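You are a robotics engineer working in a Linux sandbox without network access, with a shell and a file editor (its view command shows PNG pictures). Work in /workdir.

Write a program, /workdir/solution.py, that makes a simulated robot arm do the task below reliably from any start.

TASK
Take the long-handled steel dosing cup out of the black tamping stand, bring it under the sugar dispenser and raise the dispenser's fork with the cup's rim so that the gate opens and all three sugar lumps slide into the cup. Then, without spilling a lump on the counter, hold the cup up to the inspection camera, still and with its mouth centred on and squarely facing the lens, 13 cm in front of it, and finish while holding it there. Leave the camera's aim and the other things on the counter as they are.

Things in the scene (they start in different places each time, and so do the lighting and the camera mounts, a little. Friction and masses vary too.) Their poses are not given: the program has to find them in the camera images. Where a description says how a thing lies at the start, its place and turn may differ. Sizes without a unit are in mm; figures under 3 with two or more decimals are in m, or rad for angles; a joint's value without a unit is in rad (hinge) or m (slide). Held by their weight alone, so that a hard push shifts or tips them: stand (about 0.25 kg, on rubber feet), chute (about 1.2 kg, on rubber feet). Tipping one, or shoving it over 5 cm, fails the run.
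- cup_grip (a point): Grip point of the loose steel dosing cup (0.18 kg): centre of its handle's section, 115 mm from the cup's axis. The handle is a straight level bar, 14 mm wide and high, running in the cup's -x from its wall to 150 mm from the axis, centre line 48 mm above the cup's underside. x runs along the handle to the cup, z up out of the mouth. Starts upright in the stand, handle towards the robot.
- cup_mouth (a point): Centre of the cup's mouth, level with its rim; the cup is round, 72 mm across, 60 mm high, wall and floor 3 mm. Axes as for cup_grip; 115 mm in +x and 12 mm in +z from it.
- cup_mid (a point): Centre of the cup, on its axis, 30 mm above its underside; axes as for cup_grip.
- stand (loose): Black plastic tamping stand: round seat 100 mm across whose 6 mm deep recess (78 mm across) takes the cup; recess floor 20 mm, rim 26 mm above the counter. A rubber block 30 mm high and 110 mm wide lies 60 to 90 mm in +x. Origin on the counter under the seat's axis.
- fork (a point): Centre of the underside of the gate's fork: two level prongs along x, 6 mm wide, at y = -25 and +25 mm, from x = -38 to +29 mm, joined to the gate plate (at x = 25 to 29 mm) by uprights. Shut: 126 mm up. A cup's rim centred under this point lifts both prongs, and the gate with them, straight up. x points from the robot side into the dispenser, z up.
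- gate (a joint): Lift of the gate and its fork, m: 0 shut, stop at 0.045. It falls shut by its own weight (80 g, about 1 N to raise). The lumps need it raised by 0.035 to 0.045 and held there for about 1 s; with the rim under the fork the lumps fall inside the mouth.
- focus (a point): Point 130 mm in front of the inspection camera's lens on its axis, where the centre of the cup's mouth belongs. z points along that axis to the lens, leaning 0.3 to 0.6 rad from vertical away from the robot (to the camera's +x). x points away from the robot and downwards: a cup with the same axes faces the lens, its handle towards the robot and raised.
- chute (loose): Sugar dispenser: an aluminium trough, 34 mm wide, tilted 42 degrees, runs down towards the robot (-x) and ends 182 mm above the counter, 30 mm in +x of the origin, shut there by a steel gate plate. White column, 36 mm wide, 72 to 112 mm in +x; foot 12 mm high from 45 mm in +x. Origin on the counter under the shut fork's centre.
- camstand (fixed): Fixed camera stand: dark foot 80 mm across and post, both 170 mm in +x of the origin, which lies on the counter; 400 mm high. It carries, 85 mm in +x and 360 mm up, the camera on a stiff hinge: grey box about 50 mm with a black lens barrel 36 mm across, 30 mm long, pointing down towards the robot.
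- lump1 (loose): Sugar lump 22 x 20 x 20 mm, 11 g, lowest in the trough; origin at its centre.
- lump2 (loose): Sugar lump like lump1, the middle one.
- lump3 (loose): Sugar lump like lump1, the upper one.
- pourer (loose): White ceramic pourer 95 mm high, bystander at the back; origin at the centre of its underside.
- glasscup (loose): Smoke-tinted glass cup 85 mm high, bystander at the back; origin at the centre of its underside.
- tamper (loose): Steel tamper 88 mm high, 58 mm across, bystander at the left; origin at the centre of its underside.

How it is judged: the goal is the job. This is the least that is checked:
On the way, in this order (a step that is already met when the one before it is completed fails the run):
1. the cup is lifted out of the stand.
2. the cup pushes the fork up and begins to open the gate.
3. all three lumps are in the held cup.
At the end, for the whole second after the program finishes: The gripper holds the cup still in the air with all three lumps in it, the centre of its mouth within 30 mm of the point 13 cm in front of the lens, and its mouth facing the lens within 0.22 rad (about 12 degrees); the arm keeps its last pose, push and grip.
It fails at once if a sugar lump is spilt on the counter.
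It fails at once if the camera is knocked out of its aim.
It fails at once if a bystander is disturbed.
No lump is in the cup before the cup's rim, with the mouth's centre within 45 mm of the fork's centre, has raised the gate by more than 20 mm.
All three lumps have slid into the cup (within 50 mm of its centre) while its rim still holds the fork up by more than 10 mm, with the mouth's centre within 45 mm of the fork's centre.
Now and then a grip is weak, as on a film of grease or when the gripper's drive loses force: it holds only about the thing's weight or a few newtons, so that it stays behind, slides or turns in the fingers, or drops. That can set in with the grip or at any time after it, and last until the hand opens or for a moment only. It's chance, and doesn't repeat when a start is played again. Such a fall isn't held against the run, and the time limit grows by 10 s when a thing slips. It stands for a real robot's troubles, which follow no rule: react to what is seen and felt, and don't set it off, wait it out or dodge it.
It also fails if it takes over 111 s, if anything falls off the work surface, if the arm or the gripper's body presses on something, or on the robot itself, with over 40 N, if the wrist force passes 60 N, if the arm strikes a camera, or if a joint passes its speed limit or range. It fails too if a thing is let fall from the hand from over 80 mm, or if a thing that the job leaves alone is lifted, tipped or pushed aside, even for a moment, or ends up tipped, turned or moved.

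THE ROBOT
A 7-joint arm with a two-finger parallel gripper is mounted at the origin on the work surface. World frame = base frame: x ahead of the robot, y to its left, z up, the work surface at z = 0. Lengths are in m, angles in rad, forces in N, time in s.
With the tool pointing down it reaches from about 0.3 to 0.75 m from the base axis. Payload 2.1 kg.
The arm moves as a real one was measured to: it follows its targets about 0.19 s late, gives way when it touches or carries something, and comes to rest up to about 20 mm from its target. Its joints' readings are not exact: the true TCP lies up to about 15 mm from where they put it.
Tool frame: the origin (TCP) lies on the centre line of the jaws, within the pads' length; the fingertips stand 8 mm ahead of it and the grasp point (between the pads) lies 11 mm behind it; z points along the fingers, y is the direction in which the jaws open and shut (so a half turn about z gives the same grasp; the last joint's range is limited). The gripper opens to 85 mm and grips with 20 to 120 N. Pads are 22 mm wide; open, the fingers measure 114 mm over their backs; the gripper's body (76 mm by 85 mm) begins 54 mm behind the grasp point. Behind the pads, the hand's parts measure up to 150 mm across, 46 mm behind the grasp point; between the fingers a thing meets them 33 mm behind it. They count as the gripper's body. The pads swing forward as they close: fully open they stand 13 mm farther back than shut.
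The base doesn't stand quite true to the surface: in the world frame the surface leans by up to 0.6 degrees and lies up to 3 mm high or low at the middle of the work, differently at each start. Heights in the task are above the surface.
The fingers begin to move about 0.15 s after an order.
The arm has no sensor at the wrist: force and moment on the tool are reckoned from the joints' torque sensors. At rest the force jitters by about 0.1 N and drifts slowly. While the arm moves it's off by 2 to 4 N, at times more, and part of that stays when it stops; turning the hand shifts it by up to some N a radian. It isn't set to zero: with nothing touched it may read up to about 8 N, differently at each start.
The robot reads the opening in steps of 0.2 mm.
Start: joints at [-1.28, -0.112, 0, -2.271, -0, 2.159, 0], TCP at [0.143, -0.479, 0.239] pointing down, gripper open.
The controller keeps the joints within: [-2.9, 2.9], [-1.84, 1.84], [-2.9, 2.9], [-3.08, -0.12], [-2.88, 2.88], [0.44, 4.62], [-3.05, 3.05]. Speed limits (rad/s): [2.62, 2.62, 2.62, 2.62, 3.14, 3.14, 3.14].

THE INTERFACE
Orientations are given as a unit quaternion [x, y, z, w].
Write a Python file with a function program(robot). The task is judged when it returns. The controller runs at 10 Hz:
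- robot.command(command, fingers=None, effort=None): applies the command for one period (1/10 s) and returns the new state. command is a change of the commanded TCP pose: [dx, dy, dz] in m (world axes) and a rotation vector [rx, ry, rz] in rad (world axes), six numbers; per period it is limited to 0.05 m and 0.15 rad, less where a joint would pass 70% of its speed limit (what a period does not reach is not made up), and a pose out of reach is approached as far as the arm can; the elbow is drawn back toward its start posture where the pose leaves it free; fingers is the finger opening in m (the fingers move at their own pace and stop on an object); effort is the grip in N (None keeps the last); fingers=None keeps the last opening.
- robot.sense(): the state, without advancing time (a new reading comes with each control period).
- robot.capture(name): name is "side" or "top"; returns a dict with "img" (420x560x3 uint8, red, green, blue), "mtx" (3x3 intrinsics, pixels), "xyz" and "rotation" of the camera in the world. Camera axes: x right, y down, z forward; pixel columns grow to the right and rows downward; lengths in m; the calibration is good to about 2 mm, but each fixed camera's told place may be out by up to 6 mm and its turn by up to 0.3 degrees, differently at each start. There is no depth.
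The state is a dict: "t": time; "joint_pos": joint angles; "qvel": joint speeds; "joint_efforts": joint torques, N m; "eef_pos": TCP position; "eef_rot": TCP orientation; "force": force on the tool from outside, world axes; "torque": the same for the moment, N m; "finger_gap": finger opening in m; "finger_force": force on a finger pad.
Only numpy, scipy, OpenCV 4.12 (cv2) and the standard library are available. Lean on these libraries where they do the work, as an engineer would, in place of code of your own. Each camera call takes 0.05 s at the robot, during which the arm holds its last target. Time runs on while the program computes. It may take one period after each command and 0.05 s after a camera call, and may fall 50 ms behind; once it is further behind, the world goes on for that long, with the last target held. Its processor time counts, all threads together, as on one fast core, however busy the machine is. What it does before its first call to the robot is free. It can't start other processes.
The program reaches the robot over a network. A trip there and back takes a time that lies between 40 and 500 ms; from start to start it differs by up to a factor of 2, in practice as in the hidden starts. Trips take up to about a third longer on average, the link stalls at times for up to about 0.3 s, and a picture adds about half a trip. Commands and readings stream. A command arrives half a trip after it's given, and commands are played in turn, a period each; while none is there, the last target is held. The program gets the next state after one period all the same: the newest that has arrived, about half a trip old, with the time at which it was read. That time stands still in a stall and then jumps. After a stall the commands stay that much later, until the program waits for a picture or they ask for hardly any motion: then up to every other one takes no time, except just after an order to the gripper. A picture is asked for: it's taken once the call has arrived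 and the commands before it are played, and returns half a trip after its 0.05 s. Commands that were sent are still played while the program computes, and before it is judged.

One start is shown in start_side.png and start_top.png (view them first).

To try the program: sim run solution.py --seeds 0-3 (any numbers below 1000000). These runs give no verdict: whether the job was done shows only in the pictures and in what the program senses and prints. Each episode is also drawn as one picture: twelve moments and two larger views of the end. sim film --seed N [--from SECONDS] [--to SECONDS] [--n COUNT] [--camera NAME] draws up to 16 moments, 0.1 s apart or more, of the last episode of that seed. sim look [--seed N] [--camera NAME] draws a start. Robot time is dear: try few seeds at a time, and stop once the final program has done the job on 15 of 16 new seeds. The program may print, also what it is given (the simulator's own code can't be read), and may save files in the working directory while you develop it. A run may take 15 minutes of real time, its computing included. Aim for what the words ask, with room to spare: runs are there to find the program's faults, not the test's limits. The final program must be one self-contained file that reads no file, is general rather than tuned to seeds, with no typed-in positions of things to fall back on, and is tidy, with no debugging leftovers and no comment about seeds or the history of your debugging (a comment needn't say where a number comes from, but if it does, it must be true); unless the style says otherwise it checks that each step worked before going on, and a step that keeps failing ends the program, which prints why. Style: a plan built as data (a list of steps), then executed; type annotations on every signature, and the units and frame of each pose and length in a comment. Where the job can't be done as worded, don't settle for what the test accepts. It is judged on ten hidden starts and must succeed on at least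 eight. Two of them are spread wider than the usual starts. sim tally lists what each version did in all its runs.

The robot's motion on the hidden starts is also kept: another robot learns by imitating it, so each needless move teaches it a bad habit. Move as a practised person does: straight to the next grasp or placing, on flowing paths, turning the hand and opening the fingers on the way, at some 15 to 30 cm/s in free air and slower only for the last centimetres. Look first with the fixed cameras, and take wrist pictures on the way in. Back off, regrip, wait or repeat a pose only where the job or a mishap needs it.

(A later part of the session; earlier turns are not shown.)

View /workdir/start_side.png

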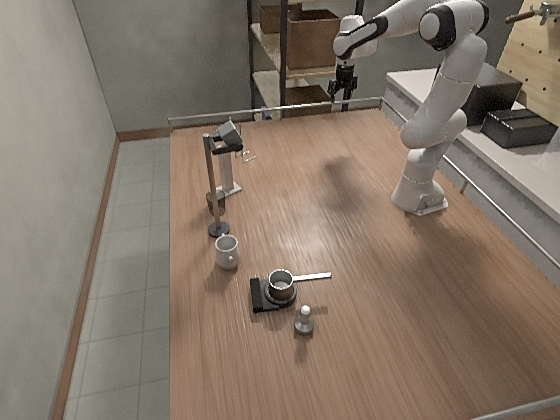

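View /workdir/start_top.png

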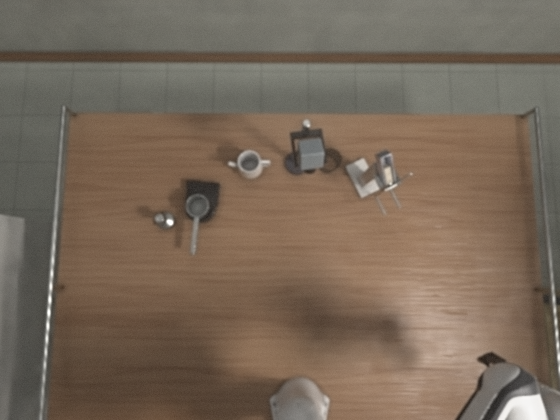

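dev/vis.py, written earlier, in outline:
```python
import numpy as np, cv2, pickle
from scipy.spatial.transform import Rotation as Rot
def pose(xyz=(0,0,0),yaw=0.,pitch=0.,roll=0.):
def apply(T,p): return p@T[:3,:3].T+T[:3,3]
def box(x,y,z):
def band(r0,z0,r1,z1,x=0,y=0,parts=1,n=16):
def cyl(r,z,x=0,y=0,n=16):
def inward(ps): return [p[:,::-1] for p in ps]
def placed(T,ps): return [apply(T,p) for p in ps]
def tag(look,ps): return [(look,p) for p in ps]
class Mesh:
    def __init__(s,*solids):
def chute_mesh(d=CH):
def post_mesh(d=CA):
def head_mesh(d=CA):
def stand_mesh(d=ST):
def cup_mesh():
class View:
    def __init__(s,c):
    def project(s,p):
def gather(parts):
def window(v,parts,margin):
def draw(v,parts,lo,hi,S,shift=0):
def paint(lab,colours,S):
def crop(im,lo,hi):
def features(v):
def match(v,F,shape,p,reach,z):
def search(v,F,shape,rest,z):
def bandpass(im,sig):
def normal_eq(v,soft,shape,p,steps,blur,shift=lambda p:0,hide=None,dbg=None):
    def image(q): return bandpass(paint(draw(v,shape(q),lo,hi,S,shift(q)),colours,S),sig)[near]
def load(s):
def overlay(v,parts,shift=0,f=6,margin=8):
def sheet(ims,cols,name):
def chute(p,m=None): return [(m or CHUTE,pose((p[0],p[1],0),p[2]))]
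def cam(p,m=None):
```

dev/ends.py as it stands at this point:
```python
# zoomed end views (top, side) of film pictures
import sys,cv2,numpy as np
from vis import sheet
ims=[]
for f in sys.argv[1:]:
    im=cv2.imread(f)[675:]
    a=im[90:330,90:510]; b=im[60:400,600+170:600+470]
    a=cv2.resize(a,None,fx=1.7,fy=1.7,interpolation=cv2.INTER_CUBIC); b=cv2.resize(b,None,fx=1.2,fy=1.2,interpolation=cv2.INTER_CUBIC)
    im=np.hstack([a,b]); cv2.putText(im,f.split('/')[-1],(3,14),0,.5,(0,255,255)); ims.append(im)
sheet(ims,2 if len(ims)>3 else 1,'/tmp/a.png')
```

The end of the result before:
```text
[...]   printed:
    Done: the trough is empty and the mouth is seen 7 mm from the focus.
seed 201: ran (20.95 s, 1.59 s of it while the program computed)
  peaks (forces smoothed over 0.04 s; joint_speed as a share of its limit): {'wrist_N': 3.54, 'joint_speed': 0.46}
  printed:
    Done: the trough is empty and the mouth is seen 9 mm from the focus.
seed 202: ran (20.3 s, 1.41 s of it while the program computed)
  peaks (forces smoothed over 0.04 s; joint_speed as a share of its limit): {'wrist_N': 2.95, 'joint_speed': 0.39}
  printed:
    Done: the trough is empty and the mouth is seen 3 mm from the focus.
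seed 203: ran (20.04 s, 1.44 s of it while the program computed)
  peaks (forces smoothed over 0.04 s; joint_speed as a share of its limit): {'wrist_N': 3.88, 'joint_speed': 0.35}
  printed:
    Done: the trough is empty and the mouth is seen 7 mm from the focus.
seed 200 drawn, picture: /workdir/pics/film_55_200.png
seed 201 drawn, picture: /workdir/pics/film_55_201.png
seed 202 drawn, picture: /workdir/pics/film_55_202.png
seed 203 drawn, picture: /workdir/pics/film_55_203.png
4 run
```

```bash
cd /workdir && sim film --help 2>&1 | head -20; cd dev; cat > ends.py <<'E'
# the two large end views of film pictures
import sys,cv2,numpy as np
from vis import sheet
ims=[]
for f in sys.argv[1:]:
    im=cv2.imread(f)[675:]
    a=im[100:370,70:530]; b=im[40:400,600+150:600+500]
    a=cv2.resize(a,(690,405),interpolation=cv2.INTER_CUBIC); b=cv2.resize(b,(394,405),interpolation=cv2.INTER_CUBIC)
    im=np.hstack([a,b]); cv2.putText(im,f.split('/')[-1],(3,14),0,.5,(0,255,255)); ims.append(im)
sheet(ims,2,'/tmp/a.png')
E
python3 ends.py ../pics/film_55_20[0-3].png
```

View /tmp/a.png

```text
usage: sim film [-h] [--seed SEED] [--from START] [--to STOP] [--n N]
                [--camera CAMERA]

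options:
  -h, --help       show this help message and exit
  --seed SEED
  --from START
  --to STOP
  --n N
  --camera CAMERA
```

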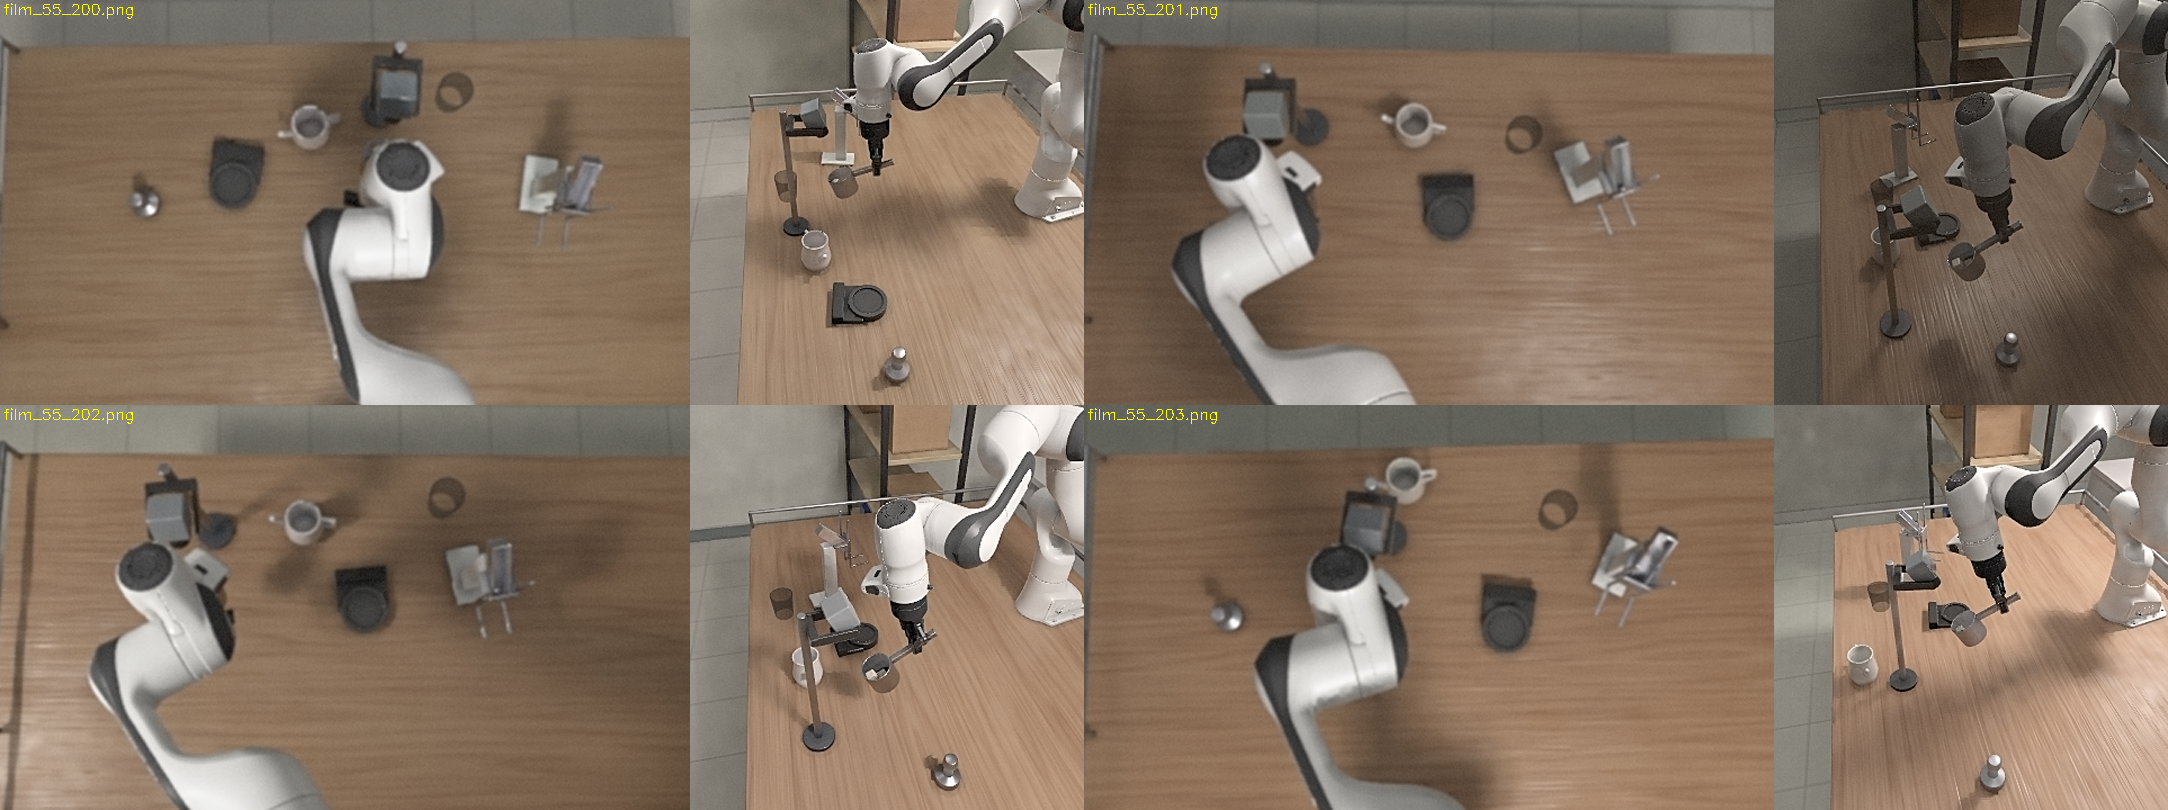

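```bash
cd /workdir && sim run solution.py --seeds 204-209 | grep -v printed; sim tally | tail -1; cd dev; python3 ends.py ../pics/film_*_20[4-9].png
```

View /tmp/a.png

```text
seed 204: ran (20.18 s, 1.57 s of it while the program computed)
  peaks (forces smoothed over 0.04 s; joint_speed as a share of its limit): {'wrist_N': 3.35, 'joint_speed': 0.35}
    Done: the trough is empty and the mouth is seen 3 mm from the focus.
seed 205: ran (19.24 s, 1.55 s of it while the program computed)
  peaks (forces smoothed over 0.04 s; joint_speed as a share of its limit): {'wrist_N': 3.0, 'joint_speed': 0.49}
    Done: the trough is empty and the mouth is seen 8 mm from the focus.
seed 206: ran (20.09 s, 1.52 s of it while the program computed)
  peaks (forces smoothed over 0.04 s; joint_speed as a share of its limit): {'wrist_N': 3.33, 'joint_speed': 0.4}
    Done: the trough is empty and the mouth is seen 14 mm from the focus.
seed 207: ran (19.19 s, 1.64 s of it while the program computed)
  peaks (forces smoothed over 0.04 s; joint_speed as a share of its limit): {'wrist_N': 4.24, 'joint_speed': 0.38}
    Done: the trough is empty and the mouth is seen 4 mm from the focus.
seed 208: ran (21.42 s, 1.56 s of it while the program computed)
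  peaks (forces smoothed over 0.04 s; joint_speed as a share of its limit): {'wrist_N': 3.49, 'joint_speed': 0.3}
    Done: the trough is empty and the mouth is seen 6 mm from the focus.
seed 209: ran (19.17 s, 1.5 s of it while the program computed)
  peaks (forces smoothed over 0.04 s; joint_speed as a share of its limit): {'wrist_N': 3.99, 'joint_speed': 0.41}
    Done: the trough is empty and the mouth is seen 11 mm from the focus.
seed 204 drawn, picture: /workdir/pics/film_61_204.png
seed 205 drawn, picture: /workdir/pics/film_61_205.png
seed 206 drawn, picture: /workdir/pics/film_61_206.png
seed 207 drawn, picture: /workdir/pics/film_61_207.png
seed 208 drawn, picture: /workdir/pics/film_61_208.png
seed 209 drawn, picture: /workdir/pics/film_61_209.png
6 run
version 20, solution.py as it stands: 10 runs, on seeds 200-209; peak wrist force 4 N, highest fall 63 mm, largest shift of a thing to be left alone 5 mm
```

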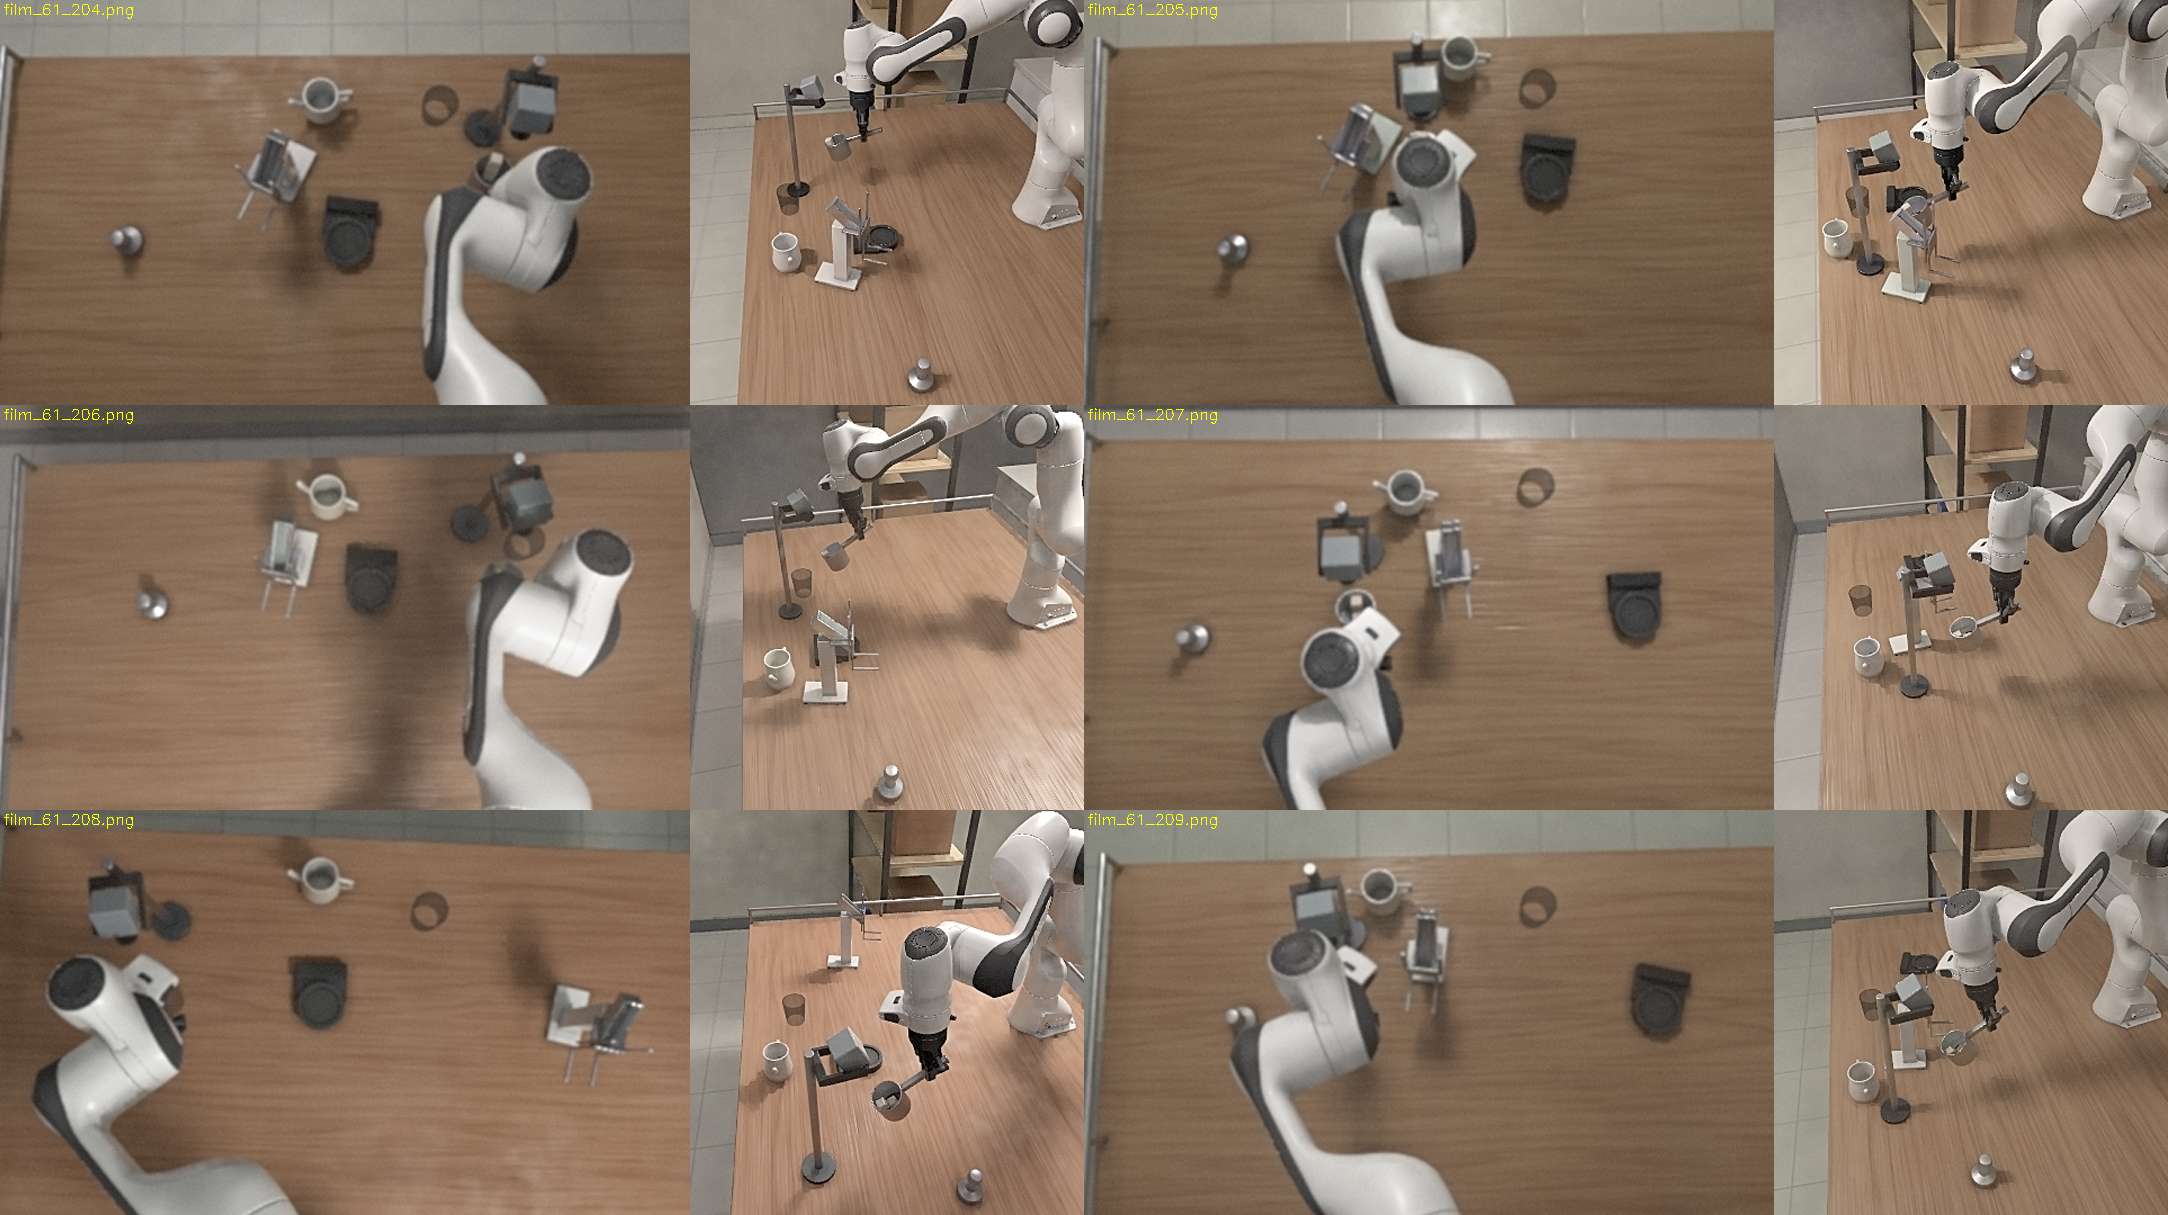

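```bash
cd /workdir && sim run solution.py --seeds 210-215 | grep -v printed; sim tally | tail -1; cd dev; python3 ends.py ../pics/film_*_21[0-5].png
```

View /tmp/a.png

```text
seed 210: ran (18.54 s, 1.36 s of it while the program computed)
  peaks (forces smoothed over 0.04 s; joint_speed as a share of its limit): {'wrist_N': 3.33, 'joint_speed': 0.33}
    Done: the trough is empty and the mouth is seen 12 mm from the focus.
seed 211: ran (21.67 s, 1.35 s of it while the program computed)
  peaks (forces smoothed over 0.04 s; joint_speed as a share of its limit): {'wrist_N': 4.59, 'joint_speed': 0.36}
    Done: the trough is empty and the mouth is seen 5 mm from the focus.
seed 212: ran (19.47 s, 1.48 s of it while the program computed)
  peaks (forces smoothed over 0.04 s; joint_speed as a share of its limit): {'wrist_N': 3.45, 'joint_speed': 0.27}
    Done: the trough is empty and the mouth is seen 8 mm from the focus.
seed 213: ran (19.54 s, 1.31 s of it while the program computed)
  peaks (forces smoothed over 0.04 s; joint_speed as a share of its limit): {'wrist_N': 3.45, 'joint_speed': 0.34}
    Done: the trough is empty and the mouth is seen 7 mm from the focus.
seed 214: ran (19.66 s, 1.54 s of it while the program computed)
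  peaks (forces smoothed over 0.04 s; joint_speed as a share of its limit): {'wrist_N': 3.32, 'joint_speed': 0.44}
    Done: the trough is empty and the mouth is seen 8 mm from the focus.
seed 215: ran (20.89 s, 1.42 s of it while the program computed)
  peaks (forces smoothed over 0.04 s; joint_speed as a share of its limit): {'wrist_N': 4.83, 'joint_speed': 0.46}
    Done: the trough is empty and the mouth is seen 6 mm from the focus.
seed 210 drawn, picture: /workdir/pics/film_67_210.png
seed 211 drawn, picture: /workdir/pics/film_67_211.png
seed 212 drawn, picture: /workdir/pics/film_67_212.png
seed 213 drawn, picture: /workdir/pics/film_67_213.png
seed 214 drawn, picture: /workdir/pics/film_67_214.png
seed 215 drawn, picture: /workdir/pics/film_67_215.png
6 run
version 20, solution.py as it stands: 16 runs, on seeds 200-215; peak wrist force 5 N, highest fall 63 mm, largest shift of a thing to be left alone 5 mm
```

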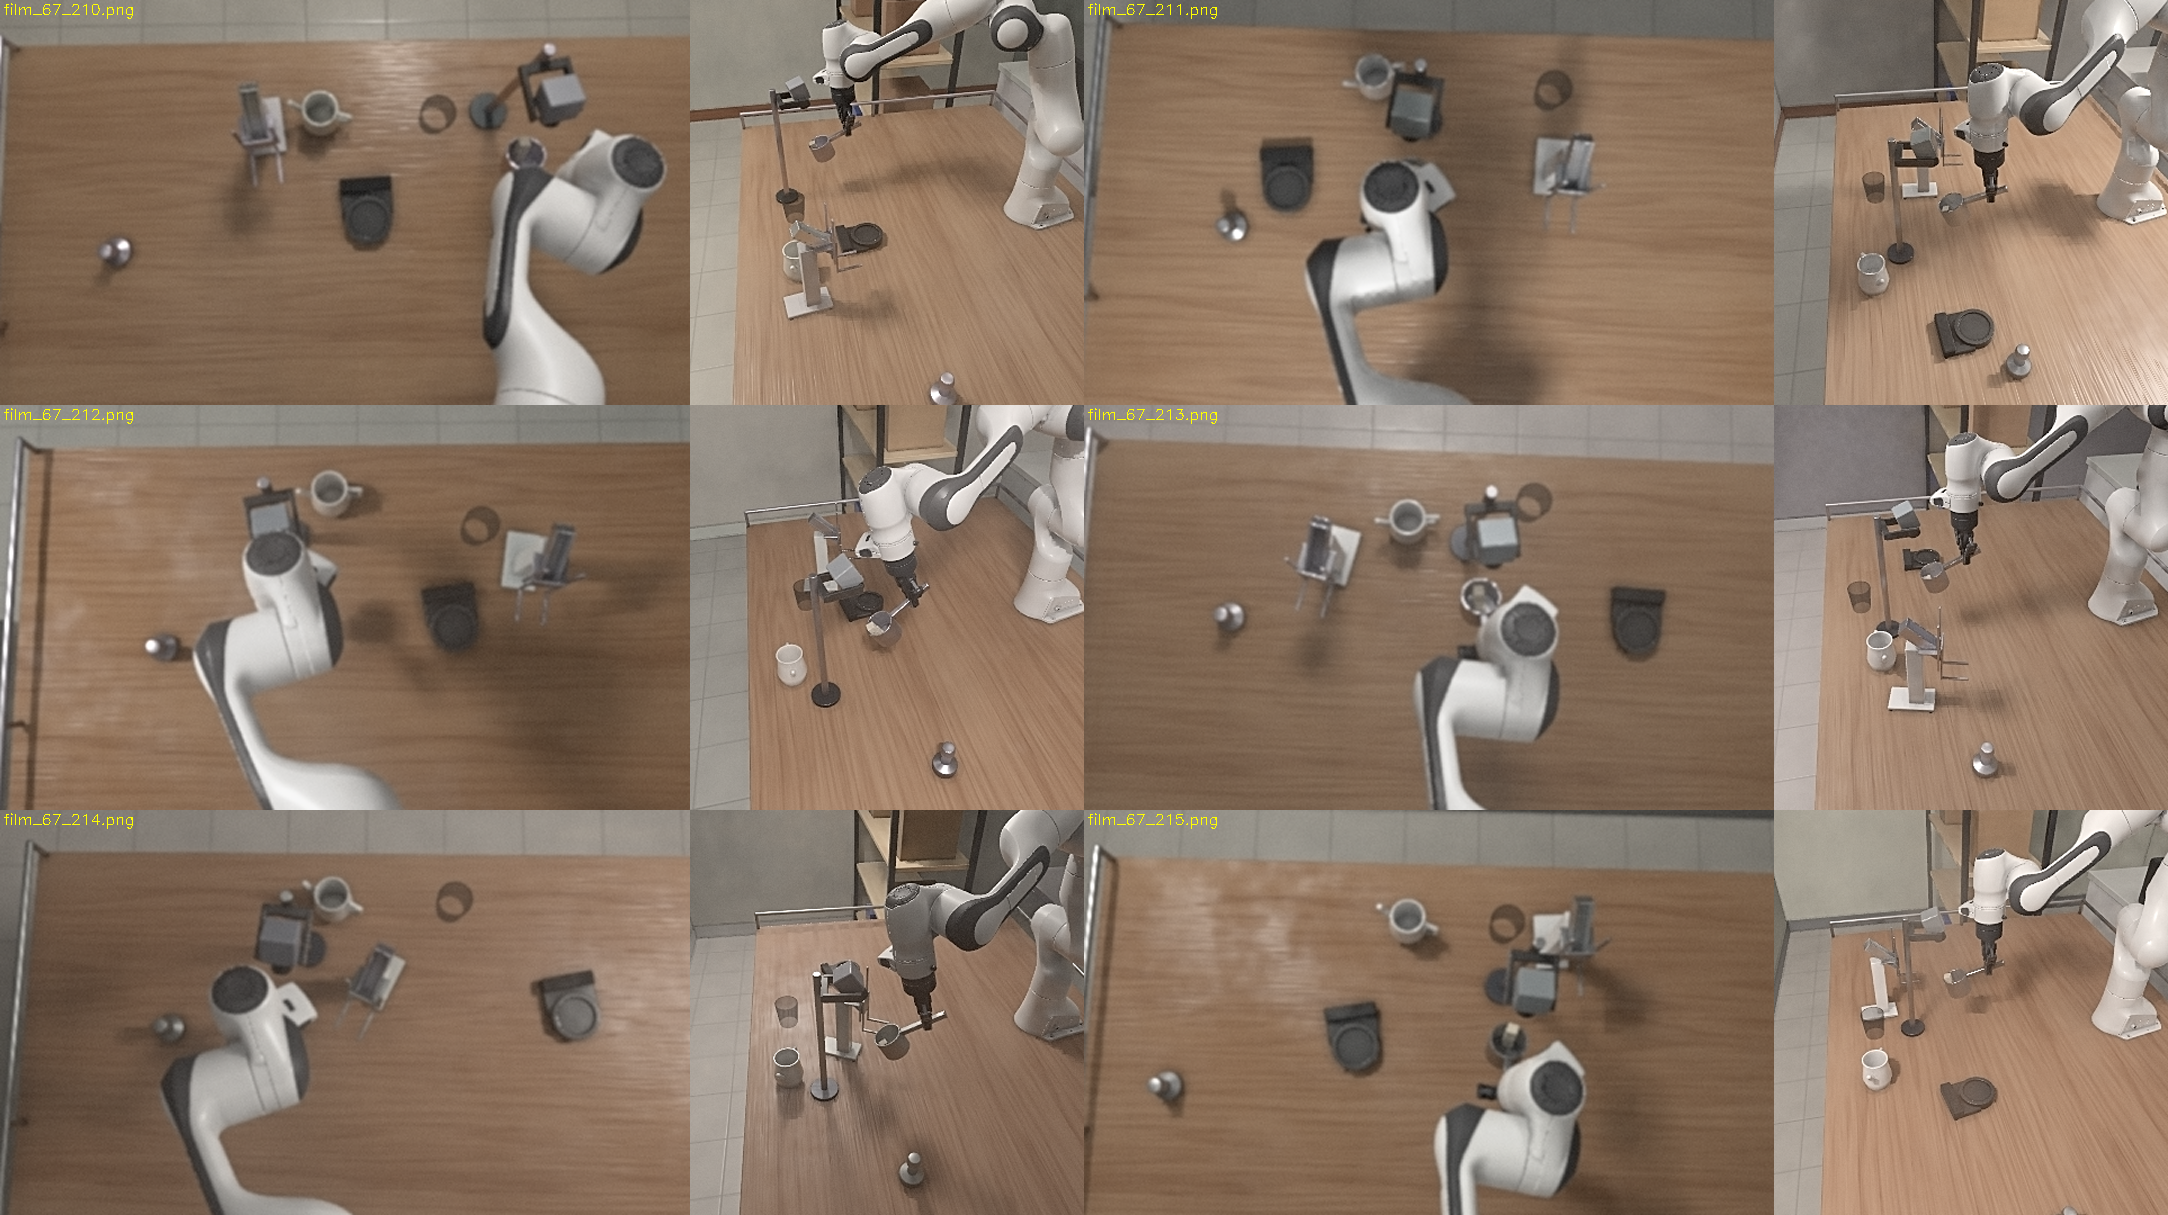

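```bash
cd /workdir && md5sum solution.py && python3 - <<'E'
import ast,re
s=open('solution.py').read(); t=ast.parse(s)
print('unannotated',[f.name for f in ast.walk(t) if isinstance(f,ast.FunctionDef) and (f.returns is None or any(a.annotation is None and a.arg!='self' for a in f.args.args+([f.args.vararg] if f.args.vararg else [])))])
names=[n.id for n in ast.walk(t) if isinstance(n,ast.Name) and isinstance(n.ctx,ast.Load)]+[n.attr for n in ast.walk(t) if isinstance(n,ast.Attribute)]
defs=[n.id for st in t.body if isinstance(st,ast.Assign) for x in st.targets for n in ast.walk(x) if isinstance(n,ast.Name)]+[f.name for f in ast.walk(t) if isinstance(f,(ast.FunctionDef,ast.ClassDef))]+[a.asname or a.name for st in t.body if isinstance(st,(ast.Import,ast.ImportFrom)) for a in st.names]
print('unused',[d for d in defs if d not in names and not d.startswith('__')])
print('leftovers',re.findall(r'(?i)seed|debug|LOG\(|open\(|pickle|TODO',s))
E
sim tally | tail -1
```

```text
aeb2765eee632e14322a30ba90726453  solution.py
unannotated []
unused ['program', 'annotations']
leftovers []
version 20, solution.py as it stands: 16 runs, on seeds 200-215; peak wrist force 5 N, highest fall 63 mm, largest shift of a thing to be left alone 5 mm
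```

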